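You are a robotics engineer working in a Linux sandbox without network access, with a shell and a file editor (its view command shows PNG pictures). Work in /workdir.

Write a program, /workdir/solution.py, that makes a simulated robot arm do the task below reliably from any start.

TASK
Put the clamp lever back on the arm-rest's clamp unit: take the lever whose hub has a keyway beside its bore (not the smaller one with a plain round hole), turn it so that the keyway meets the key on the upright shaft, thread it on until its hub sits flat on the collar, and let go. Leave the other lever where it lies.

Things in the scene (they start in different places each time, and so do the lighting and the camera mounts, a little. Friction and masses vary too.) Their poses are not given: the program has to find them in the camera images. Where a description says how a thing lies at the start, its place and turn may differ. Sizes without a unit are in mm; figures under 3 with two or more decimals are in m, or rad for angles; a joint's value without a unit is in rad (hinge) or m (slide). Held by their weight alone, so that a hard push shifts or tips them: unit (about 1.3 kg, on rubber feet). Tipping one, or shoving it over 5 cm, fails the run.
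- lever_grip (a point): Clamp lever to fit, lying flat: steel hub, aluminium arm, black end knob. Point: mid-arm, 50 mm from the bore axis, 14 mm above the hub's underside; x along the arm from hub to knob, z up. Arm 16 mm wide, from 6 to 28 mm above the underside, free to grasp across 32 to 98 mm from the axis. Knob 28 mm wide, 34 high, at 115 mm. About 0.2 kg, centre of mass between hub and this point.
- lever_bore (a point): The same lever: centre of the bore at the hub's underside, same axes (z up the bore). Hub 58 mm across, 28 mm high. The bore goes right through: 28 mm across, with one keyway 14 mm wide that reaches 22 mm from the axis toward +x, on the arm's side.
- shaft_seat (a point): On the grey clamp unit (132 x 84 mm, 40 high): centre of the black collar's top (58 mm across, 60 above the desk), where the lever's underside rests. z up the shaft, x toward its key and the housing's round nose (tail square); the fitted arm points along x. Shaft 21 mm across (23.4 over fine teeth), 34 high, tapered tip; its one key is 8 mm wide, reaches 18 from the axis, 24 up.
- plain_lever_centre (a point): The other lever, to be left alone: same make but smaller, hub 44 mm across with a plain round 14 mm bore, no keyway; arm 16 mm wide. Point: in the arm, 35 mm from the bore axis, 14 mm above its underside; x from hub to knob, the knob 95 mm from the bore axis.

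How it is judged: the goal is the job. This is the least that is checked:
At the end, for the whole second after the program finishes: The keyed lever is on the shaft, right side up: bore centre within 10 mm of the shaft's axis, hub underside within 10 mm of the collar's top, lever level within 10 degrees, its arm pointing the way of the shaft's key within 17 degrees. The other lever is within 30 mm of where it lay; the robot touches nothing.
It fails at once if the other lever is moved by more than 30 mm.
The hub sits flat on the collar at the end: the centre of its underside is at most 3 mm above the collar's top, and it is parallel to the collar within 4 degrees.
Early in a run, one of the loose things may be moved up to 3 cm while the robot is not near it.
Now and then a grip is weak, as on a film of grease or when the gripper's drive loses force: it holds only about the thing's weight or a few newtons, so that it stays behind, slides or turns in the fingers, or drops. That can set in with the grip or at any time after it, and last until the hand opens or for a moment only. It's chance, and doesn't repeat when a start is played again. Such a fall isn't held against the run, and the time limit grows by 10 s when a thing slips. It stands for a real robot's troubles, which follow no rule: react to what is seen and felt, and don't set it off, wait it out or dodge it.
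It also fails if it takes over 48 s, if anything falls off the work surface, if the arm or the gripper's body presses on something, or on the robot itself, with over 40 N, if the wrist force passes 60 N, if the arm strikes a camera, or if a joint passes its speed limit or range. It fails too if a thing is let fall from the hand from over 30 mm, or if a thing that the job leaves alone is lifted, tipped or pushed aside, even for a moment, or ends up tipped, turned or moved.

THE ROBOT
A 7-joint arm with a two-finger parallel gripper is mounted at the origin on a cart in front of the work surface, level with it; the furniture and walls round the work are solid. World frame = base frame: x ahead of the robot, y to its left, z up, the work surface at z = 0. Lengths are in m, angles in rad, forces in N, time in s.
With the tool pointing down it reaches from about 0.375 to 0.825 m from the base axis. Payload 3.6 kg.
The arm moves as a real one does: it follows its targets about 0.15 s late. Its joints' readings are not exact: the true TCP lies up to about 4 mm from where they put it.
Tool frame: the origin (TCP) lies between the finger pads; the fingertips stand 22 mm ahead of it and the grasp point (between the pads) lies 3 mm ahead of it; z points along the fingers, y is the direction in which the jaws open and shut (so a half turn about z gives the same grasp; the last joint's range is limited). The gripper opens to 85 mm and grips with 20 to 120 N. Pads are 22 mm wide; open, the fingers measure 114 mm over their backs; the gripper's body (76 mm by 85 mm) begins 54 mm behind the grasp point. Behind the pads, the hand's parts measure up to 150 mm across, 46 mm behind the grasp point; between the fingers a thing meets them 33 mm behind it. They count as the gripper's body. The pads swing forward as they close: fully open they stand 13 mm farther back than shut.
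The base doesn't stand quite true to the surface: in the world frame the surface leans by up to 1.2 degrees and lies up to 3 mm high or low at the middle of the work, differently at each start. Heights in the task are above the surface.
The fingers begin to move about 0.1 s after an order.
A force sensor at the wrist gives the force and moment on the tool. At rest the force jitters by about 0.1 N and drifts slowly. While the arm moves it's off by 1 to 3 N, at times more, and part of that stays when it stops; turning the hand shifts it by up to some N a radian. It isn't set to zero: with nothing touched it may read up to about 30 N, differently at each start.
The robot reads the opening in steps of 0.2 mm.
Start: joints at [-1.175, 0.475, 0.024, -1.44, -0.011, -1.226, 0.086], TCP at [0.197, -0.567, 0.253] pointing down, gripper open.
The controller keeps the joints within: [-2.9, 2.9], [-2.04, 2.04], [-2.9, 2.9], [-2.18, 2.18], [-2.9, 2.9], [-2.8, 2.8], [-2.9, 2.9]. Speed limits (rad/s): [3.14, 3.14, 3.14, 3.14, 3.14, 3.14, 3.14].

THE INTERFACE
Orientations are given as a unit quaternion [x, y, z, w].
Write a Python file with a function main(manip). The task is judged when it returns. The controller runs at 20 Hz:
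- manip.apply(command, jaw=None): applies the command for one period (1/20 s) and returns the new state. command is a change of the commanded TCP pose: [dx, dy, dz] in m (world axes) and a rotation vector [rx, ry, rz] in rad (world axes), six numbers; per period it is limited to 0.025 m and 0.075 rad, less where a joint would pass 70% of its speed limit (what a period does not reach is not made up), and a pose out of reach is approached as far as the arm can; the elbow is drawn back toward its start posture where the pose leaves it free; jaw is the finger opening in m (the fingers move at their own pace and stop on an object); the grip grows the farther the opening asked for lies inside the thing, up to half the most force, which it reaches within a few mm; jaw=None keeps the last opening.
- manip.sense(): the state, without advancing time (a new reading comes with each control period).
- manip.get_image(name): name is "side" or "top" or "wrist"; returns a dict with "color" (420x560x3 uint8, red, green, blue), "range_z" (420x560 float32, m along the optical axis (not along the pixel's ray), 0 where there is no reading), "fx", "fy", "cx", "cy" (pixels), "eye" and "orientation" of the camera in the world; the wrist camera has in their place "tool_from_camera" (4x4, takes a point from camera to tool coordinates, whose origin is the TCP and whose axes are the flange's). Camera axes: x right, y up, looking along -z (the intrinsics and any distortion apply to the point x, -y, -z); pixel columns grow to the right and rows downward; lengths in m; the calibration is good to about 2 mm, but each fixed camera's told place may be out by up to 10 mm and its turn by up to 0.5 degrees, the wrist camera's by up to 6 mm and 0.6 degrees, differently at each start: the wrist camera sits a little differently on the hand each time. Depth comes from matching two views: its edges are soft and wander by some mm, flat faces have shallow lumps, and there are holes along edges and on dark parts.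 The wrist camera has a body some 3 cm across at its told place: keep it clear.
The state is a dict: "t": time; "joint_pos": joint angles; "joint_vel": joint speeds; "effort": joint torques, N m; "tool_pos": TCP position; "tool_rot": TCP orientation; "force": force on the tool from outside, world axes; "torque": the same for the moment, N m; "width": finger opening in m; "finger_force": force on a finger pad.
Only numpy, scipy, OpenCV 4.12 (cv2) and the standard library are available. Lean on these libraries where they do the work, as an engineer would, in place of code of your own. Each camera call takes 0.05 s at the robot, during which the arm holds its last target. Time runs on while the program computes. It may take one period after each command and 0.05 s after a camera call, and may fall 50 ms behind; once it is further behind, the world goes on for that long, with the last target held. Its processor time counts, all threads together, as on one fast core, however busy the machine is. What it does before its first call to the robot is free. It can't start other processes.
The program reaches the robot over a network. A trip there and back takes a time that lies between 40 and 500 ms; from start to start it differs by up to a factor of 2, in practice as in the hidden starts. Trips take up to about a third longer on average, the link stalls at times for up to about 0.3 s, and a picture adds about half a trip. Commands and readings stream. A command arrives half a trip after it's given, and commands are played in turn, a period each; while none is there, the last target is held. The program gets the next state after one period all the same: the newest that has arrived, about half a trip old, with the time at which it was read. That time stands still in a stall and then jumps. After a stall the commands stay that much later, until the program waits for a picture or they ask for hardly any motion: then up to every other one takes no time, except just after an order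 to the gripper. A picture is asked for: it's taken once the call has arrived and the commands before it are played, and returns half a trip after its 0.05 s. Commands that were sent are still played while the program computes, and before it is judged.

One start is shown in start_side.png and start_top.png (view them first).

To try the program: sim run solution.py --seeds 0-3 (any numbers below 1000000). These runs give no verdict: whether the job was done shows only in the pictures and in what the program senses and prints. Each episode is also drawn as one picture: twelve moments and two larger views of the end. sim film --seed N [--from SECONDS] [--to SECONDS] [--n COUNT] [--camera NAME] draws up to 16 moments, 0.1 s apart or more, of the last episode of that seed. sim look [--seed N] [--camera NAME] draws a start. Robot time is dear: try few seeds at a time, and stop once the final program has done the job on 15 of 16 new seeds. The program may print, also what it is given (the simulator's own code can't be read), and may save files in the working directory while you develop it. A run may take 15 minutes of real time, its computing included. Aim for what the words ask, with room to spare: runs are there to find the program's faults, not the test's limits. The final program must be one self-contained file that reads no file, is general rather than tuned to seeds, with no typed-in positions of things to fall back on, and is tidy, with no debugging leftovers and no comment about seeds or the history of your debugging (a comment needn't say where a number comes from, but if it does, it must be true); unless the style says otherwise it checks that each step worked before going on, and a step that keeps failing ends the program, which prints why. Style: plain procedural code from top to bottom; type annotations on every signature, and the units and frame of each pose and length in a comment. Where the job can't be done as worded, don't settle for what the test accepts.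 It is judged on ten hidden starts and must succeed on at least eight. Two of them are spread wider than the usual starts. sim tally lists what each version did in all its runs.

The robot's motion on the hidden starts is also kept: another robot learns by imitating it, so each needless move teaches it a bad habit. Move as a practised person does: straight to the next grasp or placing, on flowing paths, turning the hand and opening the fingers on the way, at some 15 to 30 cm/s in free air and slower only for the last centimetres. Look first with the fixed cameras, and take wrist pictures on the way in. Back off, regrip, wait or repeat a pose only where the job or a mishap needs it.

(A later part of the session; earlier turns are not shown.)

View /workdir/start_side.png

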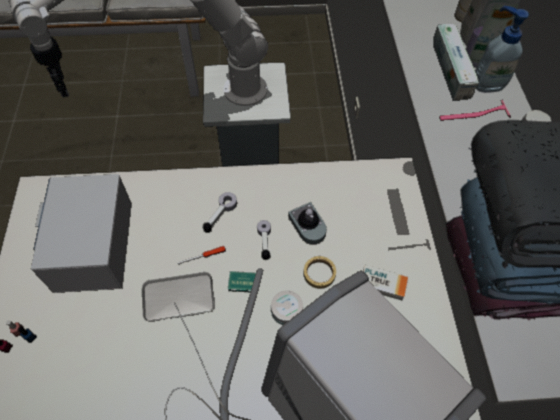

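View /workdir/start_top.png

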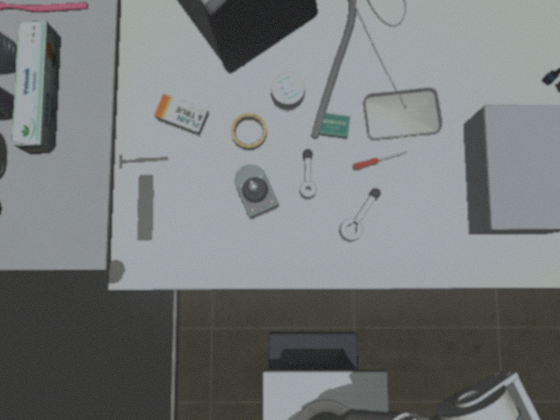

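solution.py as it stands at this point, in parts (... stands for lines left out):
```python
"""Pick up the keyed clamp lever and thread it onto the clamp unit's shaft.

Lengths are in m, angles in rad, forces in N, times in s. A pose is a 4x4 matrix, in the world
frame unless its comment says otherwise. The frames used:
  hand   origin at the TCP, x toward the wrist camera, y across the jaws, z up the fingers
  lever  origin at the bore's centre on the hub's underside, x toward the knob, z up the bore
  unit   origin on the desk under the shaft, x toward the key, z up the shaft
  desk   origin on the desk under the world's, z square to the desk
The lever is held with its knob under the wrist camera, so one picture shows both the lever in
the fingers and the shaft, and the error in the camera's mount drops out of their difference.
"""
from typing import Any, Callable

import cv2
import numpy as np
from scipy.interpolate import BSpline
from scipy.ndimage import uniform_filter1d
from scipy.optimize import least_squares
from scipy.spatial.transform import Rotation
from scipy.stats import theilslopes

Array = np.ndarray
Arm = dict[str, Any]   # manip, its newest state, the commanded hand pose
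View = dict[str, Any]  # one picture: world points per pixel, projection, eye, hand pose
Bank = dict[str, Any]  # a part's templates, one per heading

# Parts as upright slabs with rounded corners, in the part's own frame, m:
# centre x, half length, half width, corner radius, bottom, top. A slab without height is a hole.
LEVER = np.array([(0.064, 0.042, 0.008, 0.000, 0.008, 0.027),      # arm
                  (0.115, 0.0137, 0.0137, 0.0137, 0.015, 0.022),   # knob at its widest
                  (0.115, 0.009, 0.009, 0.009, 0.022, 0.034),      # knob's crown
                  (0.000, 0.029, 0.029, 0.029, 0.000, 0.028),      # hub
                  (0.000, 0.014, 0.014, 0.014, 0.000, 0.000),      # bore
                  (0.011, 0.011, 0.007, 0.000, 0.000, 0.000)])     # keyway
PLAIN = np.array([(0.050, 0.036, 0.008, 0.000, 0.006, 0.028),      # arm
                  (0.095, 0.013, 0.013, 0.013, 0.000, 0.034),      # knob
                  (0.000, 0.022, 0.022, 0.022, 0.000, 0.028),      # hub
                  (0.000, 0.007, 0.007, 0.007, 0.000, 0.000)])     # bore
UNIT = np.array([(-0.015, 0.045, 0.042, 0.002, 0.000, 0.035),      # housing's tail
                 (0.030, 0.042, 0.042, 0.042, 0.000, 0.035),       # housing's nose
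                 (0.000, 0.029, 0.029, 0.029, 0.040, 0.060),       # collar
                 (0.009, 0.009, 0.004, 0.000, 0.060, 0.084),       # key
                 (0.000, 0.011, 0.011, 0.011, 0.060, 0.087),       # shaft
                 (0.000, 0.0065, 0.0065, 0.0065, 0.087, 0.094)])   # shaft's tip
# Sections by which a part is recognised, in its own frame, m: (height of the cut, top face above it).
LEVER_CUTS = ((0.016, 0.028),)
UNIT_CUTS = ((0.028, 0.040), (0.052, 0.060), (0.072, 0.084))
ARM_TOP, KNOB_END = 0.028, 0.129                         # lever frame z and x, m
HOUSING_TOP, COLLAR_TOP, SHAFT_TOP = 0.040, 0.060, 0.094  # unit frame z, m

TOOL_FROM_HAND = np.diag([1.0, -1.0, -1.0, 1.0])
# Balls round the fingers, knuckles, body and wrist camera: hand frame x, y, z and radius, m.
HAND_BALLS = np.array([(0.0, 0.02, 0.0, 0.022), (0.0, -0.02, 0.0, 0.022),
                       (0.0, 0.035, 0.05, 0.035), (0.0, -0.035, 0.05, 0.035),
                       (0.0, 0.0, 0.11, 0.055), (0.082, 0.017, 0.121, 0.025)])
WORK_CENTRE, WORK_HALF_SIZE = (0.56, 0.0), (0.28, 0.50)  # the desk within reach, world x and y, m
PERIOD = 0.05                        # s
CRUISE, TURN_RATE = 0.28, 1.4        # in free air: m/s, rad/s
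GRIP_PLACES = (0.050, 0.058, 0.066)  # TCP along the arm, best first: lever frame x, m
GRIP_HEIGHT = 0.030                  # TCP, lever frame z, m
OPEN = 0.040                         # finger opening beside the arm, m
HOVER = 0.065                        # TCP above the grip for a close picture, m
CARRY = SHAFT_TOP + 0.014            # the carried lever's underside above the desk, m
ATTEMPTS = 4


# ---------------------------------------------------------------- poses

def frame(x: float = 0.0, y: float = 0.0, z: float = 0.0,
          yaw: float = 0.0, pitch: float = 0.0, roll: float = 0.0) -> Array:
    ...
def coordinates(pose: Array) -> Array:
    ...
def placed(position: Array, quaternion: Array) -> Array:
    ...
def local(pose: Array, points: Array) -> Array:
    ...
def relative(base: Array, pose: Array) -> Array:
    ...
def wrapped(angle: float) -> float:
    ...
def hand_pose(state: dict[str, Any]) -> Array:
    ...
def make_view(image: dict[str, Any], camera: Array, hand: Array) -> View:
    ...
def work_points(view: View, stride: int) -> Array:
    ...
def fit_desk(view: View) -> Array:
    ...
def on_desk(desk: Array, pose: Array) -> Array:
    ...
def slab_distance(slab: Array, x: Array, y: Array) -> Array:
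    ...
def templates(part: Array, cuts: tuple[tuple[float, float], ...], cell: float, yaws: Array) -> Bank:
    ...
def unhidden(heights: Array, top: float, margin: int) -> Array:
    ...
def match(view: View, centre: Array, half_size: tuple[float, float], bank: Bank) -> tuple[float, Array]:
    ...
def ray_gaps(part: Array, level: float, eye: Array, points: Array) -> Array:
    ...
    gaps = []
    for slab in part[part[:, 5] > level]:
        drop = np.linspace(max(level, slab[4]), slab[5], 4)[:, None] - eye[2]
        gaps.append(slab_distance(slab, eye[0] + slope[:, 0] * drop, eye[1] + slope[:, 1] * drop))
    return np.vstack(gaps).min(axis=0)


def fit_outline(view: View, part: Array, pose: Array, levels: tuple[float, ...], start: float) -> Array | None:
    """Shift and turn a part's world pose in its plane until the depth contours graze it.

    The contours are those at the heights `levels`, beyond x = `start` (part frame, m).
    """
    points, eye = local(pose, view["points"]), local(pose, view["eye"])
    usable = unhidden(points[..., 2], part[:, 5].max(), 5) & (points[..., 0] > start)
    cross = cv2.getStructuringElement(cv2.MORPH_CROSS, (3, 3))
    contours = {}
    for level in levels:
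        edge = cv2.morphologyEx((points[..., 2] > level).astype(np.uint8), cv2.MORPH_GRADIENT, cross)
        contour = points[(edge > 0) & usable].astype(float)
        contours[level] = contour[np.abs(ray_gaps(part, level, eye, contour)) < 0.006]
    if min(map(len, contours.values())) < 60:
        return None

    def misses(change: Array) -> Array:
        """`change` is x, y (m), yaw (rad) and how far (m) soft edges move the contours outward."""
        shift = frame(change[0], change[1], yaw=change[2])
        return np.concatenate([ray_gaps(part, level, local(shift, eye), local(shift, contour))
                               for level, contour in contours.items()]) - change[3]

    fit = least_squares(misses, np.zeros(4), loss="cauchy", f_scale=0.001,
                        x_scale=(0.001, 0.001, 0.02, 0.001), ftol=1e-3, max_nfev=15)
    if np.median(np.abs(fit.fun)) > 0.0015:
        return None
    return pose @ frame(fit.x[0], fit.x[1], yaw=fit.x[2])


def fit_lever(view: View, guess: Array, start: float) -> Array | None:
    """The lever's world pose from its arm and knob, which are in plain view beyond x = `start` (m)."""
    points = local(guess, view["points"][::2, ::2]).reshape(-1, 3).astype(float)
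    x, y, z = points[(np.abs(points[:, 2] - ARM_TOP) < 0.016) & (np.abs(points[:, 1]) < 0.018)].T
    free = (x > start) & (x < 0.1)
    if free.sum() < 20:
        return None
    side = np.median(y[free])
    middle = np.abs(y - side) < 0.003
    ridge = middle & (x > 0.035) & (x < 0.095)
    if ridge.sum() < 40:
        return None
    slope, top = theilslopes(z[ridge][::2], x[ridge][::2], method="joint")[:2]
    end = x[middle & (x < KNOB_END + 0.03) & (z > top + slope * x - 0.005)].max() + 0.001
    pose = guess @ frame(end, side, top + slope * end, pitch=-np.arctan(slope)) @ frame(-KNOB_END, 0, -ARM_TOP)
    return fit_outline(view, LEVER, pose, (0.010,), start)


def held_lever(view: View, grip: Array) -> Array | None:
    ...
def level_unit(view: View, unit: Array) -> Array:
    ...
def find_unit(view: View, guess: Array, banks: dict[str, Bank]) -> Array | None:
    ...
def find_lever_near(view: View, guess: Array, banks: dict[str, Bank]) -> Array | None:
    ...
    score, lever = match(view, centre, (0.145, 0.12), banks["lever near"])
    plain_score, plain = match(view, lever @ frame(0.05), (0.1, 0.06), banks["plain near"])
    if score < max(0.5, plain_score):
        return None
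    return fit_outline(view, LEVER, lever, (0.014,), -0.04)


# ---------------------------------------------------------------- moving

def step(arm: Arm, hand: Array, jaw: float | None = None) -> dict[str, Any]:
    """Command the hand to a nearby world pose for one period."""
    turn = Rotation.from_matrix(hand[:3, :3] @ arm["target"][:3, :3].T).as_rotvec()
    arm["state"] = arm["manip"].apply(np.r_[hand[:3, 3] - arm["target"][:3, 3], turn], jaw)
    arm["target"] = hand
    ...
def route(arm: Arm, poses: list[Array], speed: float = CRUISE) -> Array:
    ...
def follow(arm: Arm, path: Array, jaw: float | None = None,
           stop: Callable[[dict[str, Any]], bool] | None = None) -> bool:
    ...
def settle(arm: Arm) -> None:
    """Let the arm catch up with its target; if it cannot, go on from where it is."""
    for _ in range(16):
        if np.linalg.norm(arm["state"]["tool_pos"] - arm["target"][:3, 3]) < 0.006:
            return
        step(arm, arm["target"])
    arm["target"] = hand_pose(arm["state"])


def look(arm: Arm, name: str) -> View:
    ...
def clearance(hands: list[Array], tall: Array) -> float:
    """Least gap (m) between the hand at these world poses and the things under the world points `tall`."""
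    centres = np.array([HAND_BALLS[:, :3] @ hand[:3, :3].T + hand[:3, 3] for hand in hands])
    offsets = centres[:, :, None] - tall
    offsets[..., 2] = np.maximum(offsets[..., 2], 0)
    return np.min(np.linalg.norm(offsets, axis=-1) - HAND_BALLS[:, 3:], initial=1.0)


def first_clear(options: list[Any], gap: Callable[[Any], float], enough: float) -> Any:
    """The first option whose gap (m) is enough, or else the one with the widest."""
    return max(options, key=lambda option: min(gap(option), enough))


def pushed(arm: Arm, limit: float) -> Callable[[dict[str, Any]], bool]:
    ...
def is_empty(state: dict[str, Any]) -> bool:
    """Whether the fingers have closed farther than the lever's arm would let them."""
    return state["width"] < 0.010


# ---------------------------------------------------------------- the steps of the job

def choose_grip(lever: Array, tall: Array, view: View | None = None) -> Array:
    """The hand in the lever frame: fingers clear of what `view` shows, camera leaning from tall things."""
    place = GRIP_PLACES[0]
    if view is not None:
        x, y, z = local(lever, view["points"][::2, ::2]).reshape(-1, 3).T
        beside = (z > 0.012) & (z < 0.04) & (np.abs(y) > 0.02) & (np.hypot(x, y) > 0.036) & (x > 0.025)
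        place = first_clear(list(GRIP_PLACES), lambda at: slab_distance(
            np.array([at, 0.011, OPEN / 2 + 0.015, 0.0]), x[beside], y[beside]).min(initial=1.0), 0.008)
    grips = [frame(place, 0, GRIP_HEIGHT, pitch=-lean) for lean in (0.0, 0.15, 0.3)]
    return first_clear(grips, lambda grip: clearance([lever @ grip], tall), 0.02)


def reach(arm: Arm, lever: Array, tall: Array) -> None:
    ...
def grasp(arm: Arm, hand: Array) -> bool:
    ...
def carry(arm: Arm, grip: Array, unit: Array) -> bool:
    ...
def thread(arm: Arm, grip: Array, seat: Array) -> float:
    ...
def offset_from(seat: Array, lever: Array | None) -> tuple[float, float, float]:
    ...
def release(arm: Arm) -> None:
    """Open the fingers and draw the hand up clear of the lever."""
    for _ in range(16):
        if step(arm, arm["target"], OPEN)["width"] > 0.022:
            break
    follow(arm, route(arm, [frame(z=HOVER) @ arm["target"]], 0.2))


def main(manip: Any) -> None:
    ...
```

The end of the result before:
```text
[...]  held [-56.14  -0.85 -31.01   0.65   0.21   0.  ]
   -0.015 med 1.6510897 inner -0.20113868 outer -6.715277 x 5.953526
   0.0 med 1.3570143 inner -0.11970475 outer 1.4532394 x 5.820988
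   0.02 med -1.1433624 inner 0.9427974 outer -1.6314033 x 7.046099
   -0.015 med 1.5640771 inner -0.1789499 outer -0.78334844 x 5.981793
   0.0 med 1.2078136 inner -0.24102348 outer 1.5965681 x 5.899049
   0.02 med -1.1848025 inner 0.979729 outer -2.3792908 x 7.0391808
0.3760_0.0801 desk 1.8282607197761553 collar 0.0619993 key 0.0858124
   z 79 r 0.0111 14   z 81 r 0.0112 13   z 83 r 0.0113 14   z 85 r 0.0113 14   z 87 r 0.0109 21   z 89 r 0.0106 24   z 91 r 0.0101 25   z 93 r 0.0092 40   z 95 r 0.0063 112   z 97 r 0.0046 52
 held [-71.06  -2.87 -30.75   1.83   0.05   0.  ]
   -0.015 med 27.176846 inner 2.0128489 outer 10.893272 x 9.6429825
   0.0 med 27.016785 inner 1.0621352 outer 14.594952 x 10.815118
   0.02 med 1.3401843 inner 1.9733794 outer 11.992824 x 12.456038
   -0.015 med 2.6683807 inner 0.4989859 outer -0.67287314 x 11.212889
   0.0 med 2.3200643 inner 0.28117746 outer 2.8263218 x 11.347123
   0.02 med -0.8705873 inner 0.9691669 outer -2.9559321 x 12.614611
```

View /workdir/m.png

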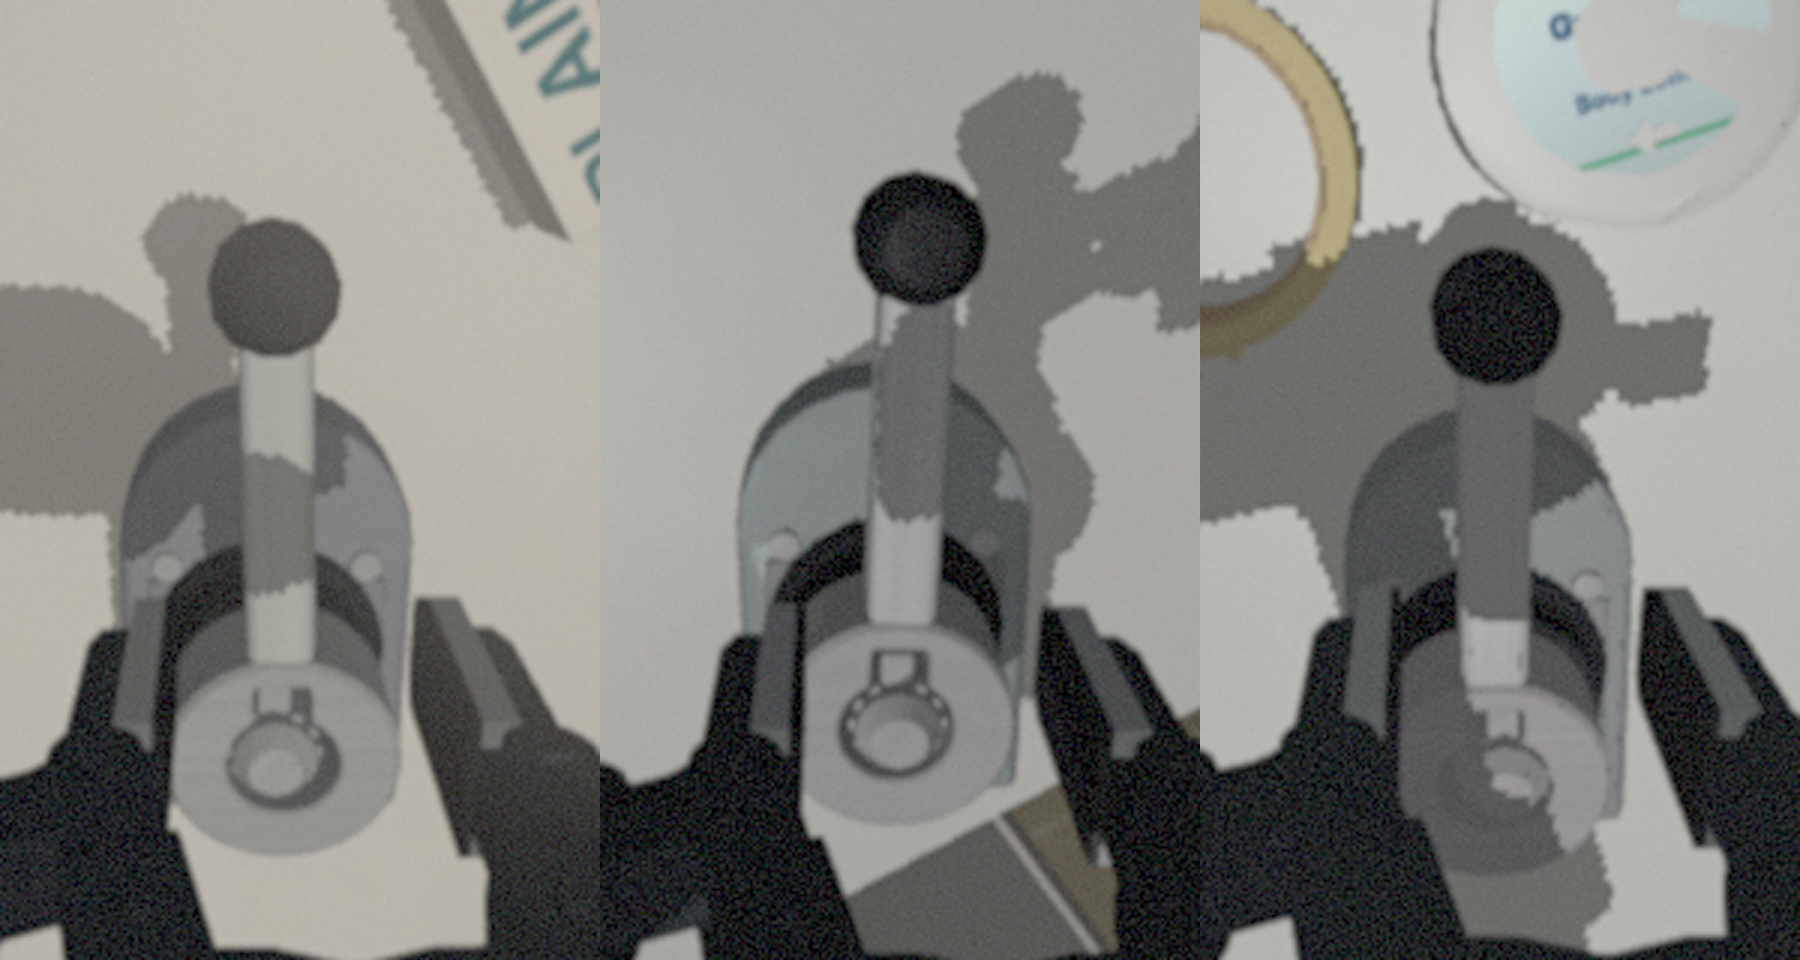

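```bash
cd /workdir; cat > kin.py <<'E'
import pickle,glob,numpy as np
from scipy.optimize import least_squares
from scipy.spatial.transform import Rotation as R
S=[l[2] for f in glob.glob('d/r_*') for l in pickle.load(open(f,'rb'))[0][::4]]
Q=np.array([s['joint_pos'] for s in S]);P=np.array([s['tool_pos'] for s in S])
def fk(L,Q):
    r=R.identity(len(Q));p=np.zeros((len(Q),3))
    for i,(ax,sg) in enumerate(zip('zyzyzyz',(1,1,1,-1,1,-1,1))):
        r=r*R.from_euler(ax,sg*Q[:,i:i+1])
        if i%2==0:p=p+r.apply([0,0,L[i//2]])
        if i in(2,4): p=p+r.apply([L[3+i//2],0,0])
    return p
f=least_squares(lambda L:(fk(L,Q)-P).ravel(),[.34,.4,.4,.3,0,0]);L=f.x;print(L,abs(f.fun).max())
for z in(.03,.09,.14,.2):
    dz=z+L[3]-L[0];print(z,[round(np.sqrt(L[1]**2+L[2]**2+2*L[1]*L[2]*np.cos(a)-dz**2),3) for a in(2.18,.5,.3,0)])
E
python3 kin.py
```

```text
[-0.14493005  0.51698215  0.39343247 -0.07434435 -0.00706948  0.0076989 ] 0.0605926733392968
0.03 [np.float64(0.423), np.float64(0.877), np.float64(0.895), np.float64(0.905)]
0.09 [np.float64(0.404), np.float64(0.868), np.float64(0.886), np.float64(0.896)]
0.14 [np.float64(0.381), np.float64(0.857), np.float64(0.875), np.float64(0.886)]
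0.2 [np.float64(0.341), np.float64(0.84), np.float64(0.859), np.float64(0.869)]
```

```bash
cd /workdir; sed -i 's/(1,1,1,-1,1,-1,1)/(1,1,1,-1,1,SG,1)/; s/^def fk/SG=-1\ndef fk/' kin.py; cat > kin2.py <<'E'
exec(open('kin.py').read().split('def fk')[0])
def fk(L,Q,sg):
    r=R.identity(len(Q));p=np.zeros((len(Q),3))
    for i,ax in enumerate('zyzyzyz'):
        r=r*R.from_euler(ax,sg[i]*Q[:,i:i+1])
        if i%2==0:p=p+r.apply([L[4+i//2],L[8+i//2],L[i//2]])
    return p
import itertools
o=[]
for a,b,c in itertools.product((1,-1),repeat=3):
    sg=(1,1,a,-1,b,-1,c);A=np.stack([fk(e,Q,sg).ravel() for e in np.eye(12)],1);L=np.linalg.lstsq(A,P.ravel(),rcond=1e-4)[0];o.append((abs(A@L-P.ravel()).max(),sg,L.round(4).tolist()))
for x in sorted(o)[:3]:print(x)
E
python3 kin2.py
```

```text
(np.float64(9.731798700229888e-16), (1, 1, 1, -1, 1, -1, 1), [0.2478, 0.4887, 0.396, 0.2945, -0.0, 0.0, -0.0, 0.0, 0.0709, -0.0607, -0.0558, -0.0])
(np.float64(9.992007221626409e-16), (1, 1, 1, -1, 1, -1, -1), [0.2478, 0.4887, 0.396, 0.2945, 0.0, -0.0, 0.0, -0.0, 0.0709, -0.0607, -0.0558, -0.0])
(np.float64(0.009723446845423811), (1, 1, 1, -1, -1, -1, -1), [-0.0311, 0.4779, 0.3937, 0.0096, 0.003, 0.0039, -0.0048, 0.0016, 0.0755, -0.1768, 0.0589, -0.0022])
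```

```bash
cd /workdir; python3 - <<'E'
s=open('solution.py').read()
def rep(a,b):
    global s
    assert s.count(a)==1,a
    s=s.replace(a,b)
rep('''ARM_TOP, KNOB_END = 0.028, 0.129                         # lever frame z and x, m
HOUSING_TOP, COLLAR_TOP, SHAFT_TOP = 0.040, 0.060, 0.094  # unit frame z, m
''','''ARM_TOP, KNOB_END, HUB_RADIUS = 0.028, 0.129, 0.029  # lever frame z, x and radius, m
NOSE_TOP, COLLAR_TOP = 0.038, 0.060                  # unit frame z, m
KEY_TOP, SHAFT_TOP = 0.024, 0.034                    # seat frame z, m
''')
rep('''  desk   origin''','''  seat   the unit frame raised to the collar's top: the lever frame once the job is done
  desk   origin''')
rep("UNIT_CUTS = ((0.028, 0.040)","UNIT_CUTS = ((0.026, 0.038)")
rep('''TOOL_FROM_HAND = np''','''START_TCP = (0.197, -0.567, 0.253)  # where the controller's target begins, world, m
SHOULDER, WRIST = 0.248, 0.295      # the shoulder's world z and the wrist's hand frame z, m
ARM_SPAN = (0.425, 0.86)            # usable distance from shoulder to wrist, m
TOOL_FROM_HAND = np''')
rep("CARRY = SHAFT_TOP + 0.014            # the carried lever's underside above the desk, m","CARRY = SHAFT_TOP + 0.014            # the carried lever's underside, seat frame z, m")
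rep("ATTEMPTS = 4","ATTEMPTS = 5")
rep('''def fit_outline(view: View, part: Array, pose: Array, levels: tuple[float, ...], start: float) -> Array | None:
    """Shift and turn a part's world pose in its plane until the depth contours graze it.
''','''def fit_outline(view: View, part: Array, pose: Array, levels: tuple[float, ...],
                start: float, may_turn: bool) -> Array | None:
    """Shift a part's world pose in its plane, and turn it if it may, until the depth contours graze it.
''')
rep("shift = frame(change[0], change[1], yaw=change[2])","shift = frame(change[0], change[1], yaw=change[2] * may_turn)")
rep("frame(fit.x[0], fit.x[1], yaw=fit.x[2])","frame(fit.x[0], fit.x[1], yaw=fit.x[2] * may_turn)")
a=s.index('def fit_lever');b=s.index('# ---------------------------------------------------------------- moving')
s=s[:a]+'''def median_height(view: View, pose: Array, patch: tuple[float, float, float], height: float) -> float:
    """Height (m) of a face expected at `height` in the frame `pose`; nan if it is not seen.

    `patch` is the centre x, half length and half width (m) of the area measured.
    """
    x, y, z = local(pose, view["points"][::2, ::2]).reshape(-1, 3).T
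    face = (np.abs(x - patch[0]) < patch[1]) & (np.abs(y) < patch[2]) & (np.abs(z - height) < 0.012)
    return float(np.median(z[face])) if face.sum() > 10 else np.nan


def fit_lever(view: View, guess: Array, fingers: float | None = None) -> Array | None:
    """The lever's world pose from the top of its arm and its outline.

    Fingers that hold it at lever frame x = `fingers` (m) fix its heading and hide its hub.
    """
    start = -0.04 if fingers is None else fingers + 0.02
    points = local(guess, view["points"][::2, ::2]).reshape(-1, 3).astype(float)
    x, y, z = points[(np.abs(points[:, 2] - ARM_TOP) < 0.016) & (np.abs(points[:, 1]) < 0.018)].T
    free = (x > max(start, 0.04)) & (x < 0.11)
    if free.sum() < 20:
        return None
    side = np.median(y[free])
    middle = np.abs(y - side) < 0.003
    ridge = middle & (x > 0.035) & (x < 0.095)
    if ridge.sum() < 40:
        return None
    slope, top = theilslopes(z[ridge][::2], x[ridge][::2], method="joint")[:2]
    end = KNOB_END
    if fingers is not None:
        end = x[middle & (x < KNOB_END + 0.03) & (z > top + slope * x - 0.005)].max() + 0.001
    pose = guess @ frame(end, side, top + slope * end, pitch=-np.arctan(slope)) @ frame(-KNOB_END, 0, -ARM_TOP)
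    return fit_outline(view, LEVER, pose, (0.012,), start, fingers is None)


def held_lever(view: View, grip: Array) -> Array | None:
    """The world pose of the lever in the fingers; `grip` is the hand in the lever frame as last known."""
    guess = view["hand"] @ np.linalg.inv(grip)
    x, y, z = local(guess @ frame(grip[0, 3], 0, ARM_TOP), view["points"][::2, ::2]).reshape(-1, 3).T
    ahead = (np.abs(y) < 0.005) & (x > 0.012) & (np.abs(np.hypot(x, z) - 0.03) < 0.007)
    if ahead.sum() < 15:
        return None
    swing = float(np.median(np.arctan2(z[ahead], x[ahead])))
    return fit_lever(view, view["hand"] @ frame(pitch=-swing) @ np.linalg.inv(grip), grip[0, 3])


def find_lever(view: View, guess: Array, banks: dict[str, Bank]) -> Array | None:
    """The keyed lever's world pose in a wrist view, if that and not the plain one lies near `guess`."""
    desk = fit_desk(view)
    height = relative(desk, guess)[2, 3]
    centre = on_desk(desk, guess) @ frame(0.05, 0, height if height > 0.02 else 0.0)
    score, lever = match(view, centre, (0.145, 0.12), banks["lever near"])
    plain_score, _ = match(view, lever @ frame(0.05), (0.1, 0.06), banks["plain near"])
    return fit_lever(view, lever) if score > max(0.5, plain_score) else None


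def is_upright(view: View, lever: Array) -> bool:
    """Whether the hub's face is flush with the arm; upside down it stands 6 mm proud of it."""
    return not median_height(view, lever, (-0.021, 0.004, 0.01), ARM_TOP) > ARM_TOP + 0.004


def jaw_offset(view: View) -> float:
    """Where the wrist camera, mounted a little askew, sees the middle of the open jaws: hand frame y, m."""
    x, y, z = local(view["hand"], view["points"][::2, ::2]).reshape(-1, 3).T
    pads = (np.abs(x) < 0.025) & (np.abs(y) < 0.04) & (np.abs(z) < 0.015)
    left, right = y[pads & (y > 0)], y[pads & (y < 0)]
    if min(len(left), len(right)) < 20:
        return 0.0
    return float(np.clip((np.percentile(left, 10) + np.percentile(right, 90)) / 2, -0.007, 0.007))


def levelled(view: View, unit: Array) -> Array:
    """The unit's world pose with its height taken from the housing's nose in this view."""
    nose = median_height(view, unit, (0.048, 0.008, 0.026), NOSE_TOP)
    return unit @ frame(z=np.nan_to_num(nose - NOSE_TOP))


def find_seat(view: View, guess: Array, banks: dict[str, Bank]) -> Array | None:
    """The seat's world pose in a wrist view, near the world pose `guess`."""
    score, unit = match(view, on_desk(fit_desk(view), guess), (0.135, 0.12), banks["unit near"])
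    if score < 0.45:
        return None
    unit = fit_outline(view, UNIT, levelled(view, unit), (0.02, 0.054, 0.073), -0.05, True)
    return None if unit is None else unit @ frame(z=COLLAR_TOP)


def seat_error(view: View, seat: Array, lever: Array | None) -> tuple[float, float, float]:
    """How far the lever is from the seat: across the shaft (m), up it (m) and in tilt (rad)."""
    if lever is None:
        return np.inf, np.inf, np.inf
    x, y, z, yaw, pitch, _ = coordinates(relative(levelled(view, seat @ frame(z=-COLLAR_TOP)), lever))
    print("offset", np.round([x*1e3, y*1e3, z*1e3-60, np.degrees(yaw), np.degrees(pitch)], 1))  #DBG
    return np.hypot(x, y), z - COLLAR_TOP, abs(pitch)


def free_spot(view: View, near: Array) -> Array:
    """A world pose for the lever on bare desk, close to the world pose `near` and headed like it."""
    desk = fit_desk(view)
    near, cell = on_desk(desk, near), 0.005
    bare = np.abs(cv2.GaussianBlur(local(desk, view["points"])[..., 2], (5, 5), 0)) < 0.009
    grid = np.array([[cell, 0, -70 * cell], [0, cell, -70 * cell], [0, 0, 0], [0, 0, 1]])
    bare = cv2.warpPerspective(bare.astype(np.uint8), view["projection"] @ near @ grid, (141, 141),
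                               flags=cv2.INTER_NEAREST | cv2.WARP_INVERSE_MAP)
    room = cv2.distanceTransform(bare, cv2.DIST_L2, 3) * cell
    room = cv2.erode(room, np.ones((1, round(KNOB_END / cell))), anchor=(0, 0), borderValue=0)
    row, column = np.indices(room.shape)
    x, y = (column - 70) * cell, (row - 70) * cell
    radius = np.linalg.norm(np.dstack([x + GRIP_PLACES[0], y]) @ near[:2, :2].T + near[:2, 3], axis=-1)
    cost = np.hypot(x, y) + 20 * np.maximum(0.075 - room, 0) + 10.0 * (np.abs(radius - 0.6) > 0.16)
    best = np.unravel_index(np.argmin(cost), cost.shape)
    return near @ frame(x[best], y[best])


'''+s[b:]
rep('''        if np.linalg.norm(arm["state"]["tool_pos"] - arm["target"][:3, 3]) < 0.006:
            return
''','''        lag = coordinates(relative(arm["target"], hand_pose(arm["state"])))
        if np.linalg.norm(lag[:3]) < 0.007 and np.linalg.norm(lag[3:]) < 0.03:
            return
''')
rep("    for _ in range(16):\n        lag","    for _ in range(20):\n        lag")
rep('''def first_clear(''','''def reach_margin(hand: Array) -> float:
    """How far (m) the wrist is inside the arm's span with the hand at this world pose."""
    span = np.linalg.norm(hand[:3, 3] + WRIST * hand[:3, 2] - (0, 0, SHOULDER))
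    return min(span - ARM_SPAN[0], ARM_SPAN[1] - span)


def first_clear(''')
a=s.index('def choose_grip')
s=s[:a]+'''def survey(arm: Arm, banks: dict[str, Bank]) -> Scene:
    """Find the keyed lever, the unit and whatever stands tall with the top camera."""
    view = look(arm, "top")
    area = fit_desk(view) @ frame(*WORK_CENTRE)
    unit_score, unit = match(view, area, WORK_HALF_SIZE, banks["unit"])
    lever_score, lever = match(view, area, WORK_HALF_SIZE, banks["lever"])
    print("far", round(unit_score, 2), round(lever_score, 2), coordinates(unit).round(3)[[0, 1, 3]], coordinates(lever).round(3)[[0, 1, 3]])  #DBG
    points = work_points(view, 4)
    return {"view": view, "tall": points[points[:, 2] > 0.07],
            "seat": unit @ frame(z=COLLAR_TOP) if unit_score > 0.6 else None,
            "lever": lever if lever_score > 0.56 else None}


def search(arm: Arm, banks: dict[str, Bank]) -> Array | None:
    """The world pose of a lever that has gone astray, on the desk or on the unit."""
    found = []
    for name, heights in (("wrist", (0.0, 0.03, 0.06, 0.08)), ("top", (0.0,)), ("side", (0.0,))):
        view = look(arm, name)
        desk = fit_desk(view)
        for height in heights:
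            found.append(match(view, desk @ frame(*WORK_CENTRE, height), WORK_HALF_SIZE, banks["lever"]))
            print("search", name, height, round(found[-1][0], 2), coordinates(found[-1][1]).round(3))  #DBG
            if found[-1][0] > 0.66:
                return found[-1][1]
    score, lever = max(found, key=lambda result: result[0])
    return lever if score > 0.45 else None


def choose_grip(lever: Array, scene: Scene, view: View | None = None) -> Array:
    """The hand in the lever frame. A wrist view centres it and keeps the fingers off the neighbours.

    The hand is upright unless a lean keeps the camera from a tall thing or the wrist within reach.
    """
    place, side = GRIP_PLACES[0], 0.0
    if view is not None:
        points = local(lever, view["points"])
        x, y, z = points[unhidden(points[..., 2], ARM_TOP + 0.01, 6)].T
        beside = (z > 0.01) & (np.abs(y) > 0.02) & (np.hypot(x, y) > 0.04) & (x > 0.025)
        x, y, side = x[beside], y[beside], -jaw_offset(view)
        place = first_clear(list(GRIP_PLACES), lambda at: slab_distance(
            np.array([at, 0.011, OPEN / 2 + 0.015, 0.0]), x, y).min(initial=1.0), 0.007)
    grips = [frame(place, side, GRIP_HEIGHT, pitch=lean) for lean in (0.0, -0.15, 0.15, -0.3)]
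    return first_clear(grips, lambda grip: min(
        clearance([lever @ grip], scene["tall"]) - 0.015, reach_margin(lever @ grip),
        reach_margin(scene["seat"] @ frame(z=CARRY) @ grip)), 0.0)


def reach(arm: Arm, scene: Scene) -> None:
    """Bring the open hand over the lever by the most direct curve that is clear."""
    hover = frame(z=HOVER) @ scene["lever"] @ choose_grip(scene["lever"], scene)
    rise = max(arm["target"][2, 3] - hover[2, 3], 0.0)
    paths = [route(arm, [frame(z=share * rise) @ hover for share in shares])
             for shares in ((0.5, 0), (1, 0), (1, 0.9, 0))]
    follow(arm, first_clear(paths, lambda path: clearance([frame(*at) for at in path[::3]], scene["tall"]), 0.03), OPEN)


def grasp(arm: Arm, hand: Array) -> bool:
    """Come down to the world pose `hand` and close; True if the lever's arm is held firmly."""
    above = frame(z=0.7 * (arm["target"][2, 3] - hand[2, 3])) @ hand
    if not follow(arm, route(arm, [above, hand], 0.12), OPEN, pushed(arm, 12.0)):
        return False
    for _ in range(30):
        state = step(arm, hand, 0.0)
        if is_empty(state):
            return False
        if state["width"] < 0.02 and state["finger_force"] > 30.0:
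            return True
    return False


def release(arm: Arm, height: float) -> None:
    """Open the fingers and draw the hand up to the world z `height` (m), if it is lower."""
    for _ in range(16):
        if step(arm, arm["target"], OPEN)["width"] > 0.022:
            break
    rise = height - arm["target"][2, 3]
    if rise > 0.01:
        follow(arm, route(arm, [frame(z=rise) @ arm["target"]], 0.2))


def pick(arm: Arm, scene: Scene, banks: dict[str, Bank]) -> str | None:
    """Take the lever and note the grip in `scene`; the trouble, if there is one."""
    if scene["lever"] is None:
        scene["lever"] = search(arm, banks)
    if scene["lever"] is None:
        return "the keyed lever is nowhere to be seen"
    reach(arm, scene)
    view = look(arm, "wrist")
    lever = scene["lever"] = find_lever(view, scene["lever"], banks)
    if lever is None:
        return "the keyed lever does not lie flat under the hand"
    if not is_upright(view, lever):
        return "the keyed lever lies upside down"
    grip = choose_grip(lever, scene, view)
    print("near", coordinates(lever).round(4), coordinates(grip).round(4))  #DBG
    if not grasp(arm, lever @ grip):
        release(arm, view["hand"][2, 3])
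        return "the fingers got no firm hold on the lever"
    scene["grip"], scene["lever"] = grip, None
    return None


def carry(arm: Arm, grip: Array, seat: Array) -> bool:
    """Lift the lever and bring it beside the shaft, turned to the key; False if it is lost."""
    start = arm["target"]
    side = 1.0 if relative(seat, start)[1, 3] > 0.03 else -1.0
    beside = seat @ frame(-0.02, side * 0.085, CARRY) @ grip
    rise = max(beside[2, 3] - start[2, 3], 0.0)
    path = route(arm, [frame(z=0.4 * rise) @ start, frame(z=rise) @ start, beside])
    return follow(arm, path, stop=is_empty)


def set_down(arm: Arm, grip: Array, spot: Array) -> None:
    """Lay a lever that has swung in the fingers on the world pose `spot`: low end first, then flat."""
    swing = coordinates(grip)[4]
    x, y, z = grip[:3, 3]
    low_end = -HUB_RADIUS if swing > 0 else KNOB_END
    arc = []
    for tilt in np.linspace(swing, 0, 5):
        lever = spot @ frame(low_end, pitch=-tilt) @ frame(-low_end)
        arc.append(lever @ frame(x, y, max(z, GRIP_HEIGHT - 0.003), pitch=tilt))
    over = frame(z=max(arm["target"][2, 3] - arc[0][2, 3], 0.015)) @ arc[0]
    if follow(arm, route(arm, [over, frame(z=0.01) @ arc[0]], 0.18), stop=is_empty):
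        follow(arm, route(arm, arc, 0.04), stop=pushed(arm, 8.0))
    release(arm, spot[2, 3] + GRIP_HEIGHT + HOVER)


def thread(arm: Arm, grip: Array, seat: Array) -> None:
    """Lower the bore over the shaft until the hub meets something, yielding to sideways force."""
    height = SHAFT_TOP + 0.008  # as commanded: the hub's underside, seat frame z, m
    shift = np.zeros(2)         # as commanded: the bore, seat frame x and y, m
    follow(arm, route(arm, [seat @ frame(z=CARRY) @ grip, seat @ frame(z=height) @ grip], 0.16), stop=is_empty)
    free_forces = [arm["state"]["force"]]
    waited = 0
    for _ in range(100):
        state = arm["state"]
        bore = relative(seat, hand_pose(state) @ np.linalg.inv(grip))[:3, 3]  # seat frame, m
        if bore[2] > SHAFT_TOP + 0.003:
            free_forces.append(state["force"])
        force = (state["force"] - np.median(free_forces[-6:], axis=0)) @ seat[:3, :3]  # seat axes, N
        arm.setdefault("dbg", []).append(f"T {state['t']:.2f} h {height*1e3:.1f} bore {(bore*1e3).round(1)} shift {(shift*1e3).round(1)} F {force.round(1)} w {state['width']:.4f} {state['finger_force']:.0f}")  #DBG
        if is_empty(state) or force[2] > (4.0 if bore[2] < 0.005 else 9.0) or height < -0.006:
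            break
        sideways = np.linalg.norm(force[:2])
        if sideways > 4.0:
            shift += force[:2] / sideways * min(sideways - 4.0, 6.0) * 0.00005
        if SHAFT_TOP < height < SHAFT_TOP + 0.003 and np.linalg.norm(bore[:2]) > 0.005 and waited < 40:
            waited += 1
            shift -= 0.1 * bore[:2] * (waited > 6)
        else:
            height -= PERIOD * np.interp(height, (0.0, 0.007), (0.012, 0.045))
        step(arm, seat @ frame(*shift, height) @ grip)
    step(arm, seat @ frame(*shift, max(height, bore[2])) @ grip)
    print("waited", waited, "\\n".join(arm["dbg"][3::4] + arm["dbg"][-2:])); arm["dbg"] = []  #DBG


def place(arm: Arm, scene: Scene, banks: dict[str, Bank]) -> str | None:
    """Carry the held lever to the shaft, thread it on and let go; the trouble, if there is one."""
    grip, seat = scene["grip"], scene["seat"]
    view = look(arm, "wrist") if carry(arm, grip, seat) else None
    if view is None or is_empty(arm["state"]):
        scene["grip"] = None
        release(arm, GRIP_HEIGHT + HOVER)
        return "the lever slipped out of the fingers"

    lever = held_lever(view, grip)
    grip = grip @ frame(pitch=0.8) if lever is None else relative(lever, view["hand"])
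    slip = coordinates(relative(scene["grip"], grip))
    print("held", lever is not None, coordinates(grip).round(4), slip.round(4))  #DBG
    if abs(slip[4]) > 0.2 or np.linalg.norm(slip[:3]) > 0.012:
        spot = free_spot(scene["view"], view["hand"] @ np.linalg.inv(scene["grip"]))
        set_down(arm, grip, spot)
        scene["grip"], scene["lever"] = None, spot
        return "the lever shifted in the fingers"

    seat = find_seat(view, seat, banks)
    if seat is None:
        scene["seat"] = find_unit_again(arm, scene, banks)
        return "the shaft is not in the wrist camera's view"
    print("seat", coordinates(seat).round(4))  #DBG
    scene["seat"] = seat
    thread(arm, grip, seat)
    view = look(arm, "wrist")
    across, up, _ = seat_error(view, seat, held_lever(view, grip))
    if not is_empty(arm["state"]) and (across > 0.008 or up > KEY_TOP - 0.008):
        rise = relative(arm["target"], seat @ frame(z=CARRY) @ grip)[2, 3]
        follow(arm, route(arm, [frame(z=rise) @ arm["target"]], 0.12))
        return "the bore did not go over the shaft and key"

    release(arm, seat[2, 3] + GRIP_HEIGHT + HOVER)
    view = look(arm, "wrist")
    scene["grip"], scene["lever"] = None, fit_lever(view, seat)
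    across, up, tilt = seat_error(view, seat, scene["lever"])
    if across > 0.008 or abs(up) > 0.003 or tilt > 0.06:
        return "the hub does not sit flat on the collar"
    return None


def find_unit_again(arm: Arm, scene: Scene, banks: dict[str, Bank]) -> Array:
    """The seat's world pose by the side camera, or the old one if that sees no unit."""
    view = look(arm, "side")
    score, unit = match(view, fit_desk(view) @ frame(*WORK_CENTRE), WORK_HALF_SIZE, banks["unit"])
    return unit @ frame(z=COLLAR_TOP) if score > 0.6 else scene["seat"]


def main(manip: Any) -> None:
    """Do the job, going back to the step that failed after a mishap."""
    cv2.setNumThreads(1)
    any_way, near = np.radians(np.arange(-180, 180, 8)), np.radians(np.arange(-24, 25, 3))
    banks = {"lever": templates(LEVER, LEVER_CUTS, 0.005, any_way),
             "unit": templates(UNIT, UNIT_CUTS, 0.006, any_way),
             "lever near": templates(LEVER, LEVER_CUTS, 0.002, near),
             "plain near": templates(PLAIN, LEVER_CUTS, 0.002, near[4:-4]),
             "unit near": templates(UNIT, UNIT_CUTS, 0.003, near)}
    state = manip.sense()
    arm = {"manip": manip, "state": state, "target": placed(START_TCP, state["tool_rot"]) @ TOOL_FROM_HAND}

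    scene = survey(arm, banks)
    if scene["seat"] is None:
        print("Stopped: the top camera sees no clamp unit.")
        return
    scene["grip"] = None
    for attempt in range(1, ATTEMPTS + 1):
        trouble = pick(arm, scene, banks) if scene["grip"] is None else None
        trouble = trouble or place(arm, scene, banks)
        if trouble is None:
            print("Done: the keyed lever sits flat on the collar.")
            return
        print(f"Attempt {attempt}, at {arm['state']['t']:.1f} s: {trouble}.")
    print(f"Stopped after {ATTEMPTS} attempts: {trouble}.")
'''
rep('''Bank = dict[str, Any]  # a part's templates, one per heading
''','''Bank = dict[str, Any]  # a part's templates, one per heading
Scene = dict[str, Any]  # what is known: top view, tall points, world poses of seat and lever, grip
''')
open('solution.py','w').write(s)
E
cp solution.py src.py; cat src.py wrap.txt > dev.py; sim run dev.py --seeds 5,10,12,17,19,20
```

```text
seed 5: ran (11.86 s, 0.28 s of it while the program computed)
  peaks (forces smoothed over 0.04 s; joint_speed as a share of its limit): {'wrist_N': 10.03, 'joint_speed': 0.26}
  printed:
    far 0.94 0.84 [ 0.496  0.346 -0.349] [ 0.48  -0.165 -0.209]
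    near [ 0.5078 -0.1875 -0.01   -0.1941  0.0031  0.0133] [0.05   0.0007 0.03   0.     0.     0.    ]
    held True [ 0.051   0.0016  0.0303 -0.      0.001  -0.    ] [ 0.001   0.0009  0.0003 -0.      0.001  -0.    ]
    seat [ 0.504   0.3423  0.0597 -0.3051  0.0035  0.0117]
    waited 0 T 8.03 h 35.2 bore [-0.9 -2.7 42.1] shift [0. 0.] F [-0.9  1.1 -0. ] w 0.0148 61
    T 8.23 h 26.2 bore [-0.7  0.7 35.9] shift [0. 0.] F [-0.5  0.5 -0.2] w 0.0148 61
    T 8.43 h 17.3 bore [ 1.3  1.9 28. ] shift [0. 0.] F [ 0.1 -0.2  0.2] w 0.0148 61
    T 8.63 h 8.3 bore [ 0.6  1.  18.3] shift [0. 0.] F [-0.8  0.7  0.2] w 0.0148 61
    T 8.84 h 1.3 bore [0.3 0.6 8.7] shift [0. 0.] F [-0.4  0.2  0.3] w 0.0148 61
    T 9.04 h -1.5 bore [0.1 0.5 1.9] shift [0. 0.] F [-0.9  0.   0.2] w 0.0148 61
    T 9.13 h -2.7 bore [0.2 0.5 0.3] shift [0. 0.] F [-0.8  0.3  1.1] w 0.0148 61
    T 9.19 h -3.3 bore [ 0.3  0.5 -0. ] shift [0. 0.] F [-0.8 -0.1  7. ] w 0.0148 62
    offset [ 0.1  0.4 -0.1 -0.2  0.4]
    offset [ 0.6  1.4  0.3 -0.9  0.3]
    Done: the keyed lever sits flat on the collar.
    LOG 0.3782_0.0709
seed 10: ran (11.34 s, 0.27 s of it while the program computed)
  peaks (forces smoothed over 0.04 s; joint_speed as a share of its limit): {'wrist_N': 10.09, 'joint_speed': 0.22}
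  printed:
    far 0.94 0.74 [ 0.646  0.142 -0.489] [ 0.425 -0.05  -1.327]
    near [ 4.2860e-01 -5.3300e-02 -4.0000e-04 -1.3197e+00  6.6000e-03 -8.9000e-03] [ 0.05   -0.0043  0.03    0.      0.      0.    ]
    held True [ 0.0499 -0.0042  0.0307  0.     -0.0008  0.    ] [-0.0001  0.0001  0.0007  0.     -0.0008  0.    ]
    seat [ 0.6382  0.1504  0.0593 -0.4847  0.0135  0.0026]
    waited 0 T 7.30 h 35.2 bore [-1.9 -1.5 42.3] shift [0. 0.] F [-0.6 -0.3  1. ] w 0.0146 60
    T 7.50 h 26.2 bore [ 0.3 -0.5 36.4] shift [0. 0.] F [-0.3  0.2  0.9] w 0.0146 60
    T 7.70 h 17.3 bore [ 1.9  1.  28.8] shift [0. 0.] F [ 0.5 -0.3  0.9] w 0.0146 60
    T 7.90 h 8.3 bore [ 0.9  0.5 18.9] shift [0. 0.] F [-0.2 -0.7 -0.4] w 0.0146 60
    T 8.10 h 1.3 bore [0.4 0.3 9.6] shift [0. 0.] F [-0.6  0.5  0.7] w 0.0146 60
    T 8.30 h -1.5 bore [0.2 0.2 2.4] shift [0. 0.] F [-0.1  0.   0.7] w 0.0146 60
    T 8.50 h -3.9 bore [ 0.2  0.2 -1.1] shift [0. 0.] F [ 0.4 -0.1  0.1] w 0.0146 60
    T 8.50 h -3.9 bore [ 0.2  0.2 -1.1] shift [0. 0.] F [ 0.4 -0.1  0.1] w 0.0146 60
    T 8.55 h -4.5 bore [ 0.2  0.2 -1.5] shift [0. 0.] F [-0.2  0.3  4.9] w 0.0146 61
    offset [ 0.   0.1 -0.5  0.   0.1]
    offset [1.1 0.4 0.  0.  0.4]
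    Done: the keyed lever sits flat on the collar.
    LOG 0.4096_0.0781
seed 12: ran (20.29 s, 0.22 s of it while the program computed)
  peaks (forces smoothed over 0.04 s; joint_speed as a share of its limit): {'wrist_N': 53.78, 'joint_speed': 0.61}
  printed:
    far 0.95 0.76 [ 0.604  0.37  -0.489] [ 0.515 -0.205  2.443]
    near [ 0.5358 -0.2051  0.0056  2.5107  0.0096  0.0063] [ 0.05   -0.0011  0.03    0.      0.      0.    ]
    held False [ 0.05   -0.0011  0.03    0.      0.8     0.    ] [0.  0.  0.  0.  0.8 0. ]
    Attempt 1, at 11.8 s: the lever shifted in the fingers.
    near [ 4.933e-01  2.937e-01  2.100e-03 -4.670e-01 -1.080e-02 -4.000e-04] [ 0.05   -0.0011  0.03    0.      0.      0.    ]
    held True [ 0.0503 -0.0009  0.0315  0.      0.0104 -0.    ] [ 0.0003  0.0002  0.0015  0.      0.0104 -0.    ]
    seat [ 0.6084  0.3635  0.0628 -0.4517 -0.017  -0.0008]
    waited 0 T 16.12 h 35.2 bore [-1.5 -2.8 42.4] shift [0. 0.] F [-0.6 -0.5  0. ] w 0.0142 64
    T 16.32 h 26.2 bore [-0.3 -0.1 37.1] shift [0. 0.] F [-0.3 -0.5  0. ] w 0.0142 64
    T 16.52 h 17.3 bore [ 0.9  1.8 29.6] shift [0. 0.] F [-0.6 -0.2 -0.9] w 0.0142 64
    T 16.72 h 8.3 bore [ 0.3  1.  19.7] shift [0. 0.] F [ 0.8 -0.2 -0.3] w 0.0142 64
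    T 16.92 h 1.3 bore [ 0.1  0.7 10.4] shift [0. 0.] F [-0.2 -0.2  0.2] w 0.0142 64
    T 17.12 h -1.5 bore [-0.1  0.6  2.9] shift [0. 0.] F [-0.4 -0.4 -0.7] w 0.0142 64
    T 17.32 h -3.9 bore [-0.   0.6 -0.6] shift [0. 0.] F [-0.5 -0.2 -0.9] w 0.0142 64
    T 17.37 h -4.5 bore [ 0.1  0.6 -0.9] shift [0. 0.] F [-0.7 -0.3  3.1] w 0.0142 64
    T 17.42 h -5.1 bore [ 0.1  0.6 -1. ] shift [0. 0.] F [-0.7 -0.4  5.6] w 0.0142 65
    offset [-0.2  0.5  0.3 -0.4  0.8]
    offset [ 0.6  0.7  0.2 -0.3  0.2]
    Done: the keyed lever sits flat on the collar.
    LOG 0.3619_0.1009
seed 17: ran (13.27 s, 0.28 s of it while the program computed)
  peaks (forces smoothed over 0.04 s; joint_speed as a share of its limit): {'wrist_N': 17.54, 'joint_speed': 0.45}
  printed:
    far 0.93 0.78 [ 0.622  0.16  -0.209] [ 0.555 -0.08   2.723]
    near [ 5.6280e-01 -9.2700e-02  1.0000e-04  2.7013e+00 -4.3000e-03 -2.1200e-02] [ 0.05   -0.0016  0.03    0.      0.      0.    ]
    held True [ 0.0505 -0.0007  0.0302  0.     -0.0043  0.    ] [ 0.0005  0.0008  0.0002  0.     -0.0043  0.    ]
    seat [ 0.6529  0.1677  0.0645 -0.1849 -0.0015  0.0056]
    waited 0 T 9.45 h 35.2 bore [-1.3 -2.1 43. ] shift [0. 0.] F [-0.9 -0.4  0.4] w 0.0144 62
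    T 9.64 h 26.2 bore [ 0.6  1.7 37.5] shift [0. 0.] F [ 0.3  0.2 -0.3] w 0.0144 62
    T 9.84 h 17.3 bore [ 1.1  1.2 28.3] shift [0. 0.] F [ 1.  -0.1  0.5] w 0.0144 62
    T 10.04 h 8.3 bore [ 0.6  0.6 18.7] shift [0. 0.] F [-1.   1.   0.1] w 0.0144 62
    T 10.24 h 1.3 bore [0.4 0.4 9.5] shift [0. 0.] F [0.2 0.4 0.1] w 0.0144 62
    T 10.44 h -1.5 bore [0.3 0.4 2.3] shift [0. 0.] F [-0.1  0.1 -0.7] w 0.0144 62
    T 10.49 h -2.1 bore [0.3 0.4 1.2] shift [0. 0.] F [ 0.3  0.4 -0.1] w 0.0144 62
    T 10.54 h -2.7 bore [0.4 0.4 0.8] shift [0. 0.] F [0.  0.2 5. ] w 0.0144 63
    offset [ 0.3  0.2  0.2 -0.2  0.7]
    offset [ 0.7  1.2  0.2 -1.1  0.2]
    Done: the keyed lever sits flat on the collar.
    LOG 0.3900_0.0829
seed 19: ran (11.65 s, 0.27 s of it while the program computed)
  peaks (forces smoothed over 0.04 s; joint_speed as a share of its limit): {'wrist_N': 13.0, 'joint_speed': 0.37}
  printed:
    far 0.95 0.7 [ 0.586  0.274 -0.628] [ 0.665 -0.115 -2.723]
    near [ 6.6200e-01 -1.3550e-01 -3.5000e-03 -2.7126e+00 -1.7000e-03 -1.6000e-03] [ 0.05   -0.0036  0.03    0.      0.      0.    ]
    held True [ 0.0502 -0.0028  0.0303 -0.     -0.0102 -0.    ] [ 0.0002  0.0008  0.0003 -0.     -0.0102 -0.    ]
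    seat [ 0.5559  0.2621  0.0607 -0.6288 -0.0121  0.0134]
    waited 0 T 7.83 h 35.2 bore [-4.8  0.9 42.5] shift [0. 0.] F [-0.1 -0.   0.8] w 0.0146 61
    T 8.03 h 26.2 bore [-0.  -0.3 35.6] shift [0. 0.] F [ 0.2 -0.1  1.2] w 0.0146 61
    T 8.22 h 17.3 bore [ 1.3  0.9 27.5] shift [0. 0.] F [-0.2 -0.   0.5] w 0.0146 61
    T 8.43 h 8.3 bore [-0.4  2.4 18.7] shift [0. 0.] F [-0.8  0.2 -0.1] w 0.0146 61
    T 8.62 h 1.3 bore [-0.   1.1  9.2] shift [0. 0.] F [-0.7  0.6  0.5] w 0.0146 61
    T 8.82 h -1.5 bore [-0.   0.7  2.2] shift [0. 0.] F [ 0.  -0.4  0.3] w 0.0146 61
    T 8.93 h -2.7 bore [-0.1  0.5  0.2] shift [0. 0.] F [-0.4  0.1 -0.2] w 0.0146 61
    T 8.97 h -3.3 bore [ 0.   0.5 -0.4] shift [0. 0.] F [-0.5  0.   5.2] w 0.0146 62
    offset [ 0.1  0.4  0.1 -0.3  0.2]
    offset [ 1.2  1.5  0.  -1.2  0.1]
    Done: the keyed lever sits flat on the collar.
    LOG 0.3690_0.0739
seed 20: ran (11.86 s, 0.19 s of it while the program computed)
  peaks (forces smoothed over 0.04 s; joint_speed as a share of its limit): {'wrist_N': 13.05, 'joint_speed': 0.54}
  printed:
    far 0.95 0.75 [0.526 0.196 0.07 ] [ 0.52  -0.195  1.466]
    near [ 0.5221 -0.189   0.0059  1.5036  0.0168 -0.0041] [ 0.05   -0.0003  0.03    0.      0.      0.    ]
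    held True [ 0.0532 -0.0007  0.0301 -0.      0.0018  0.    ] [ 0.0032 -0.0004  0.0001 -0.      0.0018  0.    ]
    seat [ 0.5345  0.2042  0.062   0.0277 -0.005  -0.0133]
    waited 0 T 7.65 h 35.2 bore [-1.9 -4.2 43.5] shift [0. 0.] F [0.3 0.5 0. ] w 0.0144 62
    T 7.85 h 26.2 bore [-0.1  1.1 38.5] shift [0. 0.] F [-0.5  0.3 -0.3] w 0.0144 62
    T 8.05 h 17.3 bore [ 1.3  1.4 30.2] shift [0. 0.] F [-0.3  0.4  0.4] w 0.0144 62
    T 8.25 h 8.3 bore [ 0.5  0.8 20.6] shift [0. 0.] F [-0.5 -0.8  0.4] w 0.0144 62
    T 8.45 h 1.3 bore [ 0.3  0.7 11.4] shift [0. 0.] F [-0.1 -0.8  0.4] w 0.0144 62
    T 8.65 h -1.5 bore [0.1 0.6 3.6] shift [0. 0.] F [-0.6 -0.  -0.2] w 0.0144 62
    T 8.85 h -3.9 bore [ 0.2  0.6 -0.2] shift [0. 0.] F [-1.1 -0.3  1.6] w 0.0144 62
    T 8.85 h -3.9 bore [ 0.2  0.6 -0.2] shift [0. 0.] F [-1.1 -0.3  1.6] w 0.0144 62
    T 8.90 h -4.5 bore [ 0.3  0.6 -0.5] shift [0. 0.] F [-1.  -0.3  5.7] w 0.0144 63
    offset [-0.1  0.5  0.2 -0.4  1. ]
    offset [ 0.  -0.1 -0.4 -0.5  0. ]
    Done: the keyed lever sits flat on the collar.
    LOG 0.3913_0.1186
seed 5 drawn, picture: /workdir/pics/film_17_5.png
seed 10 drawn, picture: /workdir/pics/film_17_10.png
seed 12 drawn, picture: /workdir/pics/film_17_12.png
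seed 17 drawn, picture: /workdir/pics/film_17_17.png
seed 19 drawn, picture: /workdir/pics/film_17_19.png
seed 20 drawn, picture: /workdir/pics/film_17_20.png
6 run
```

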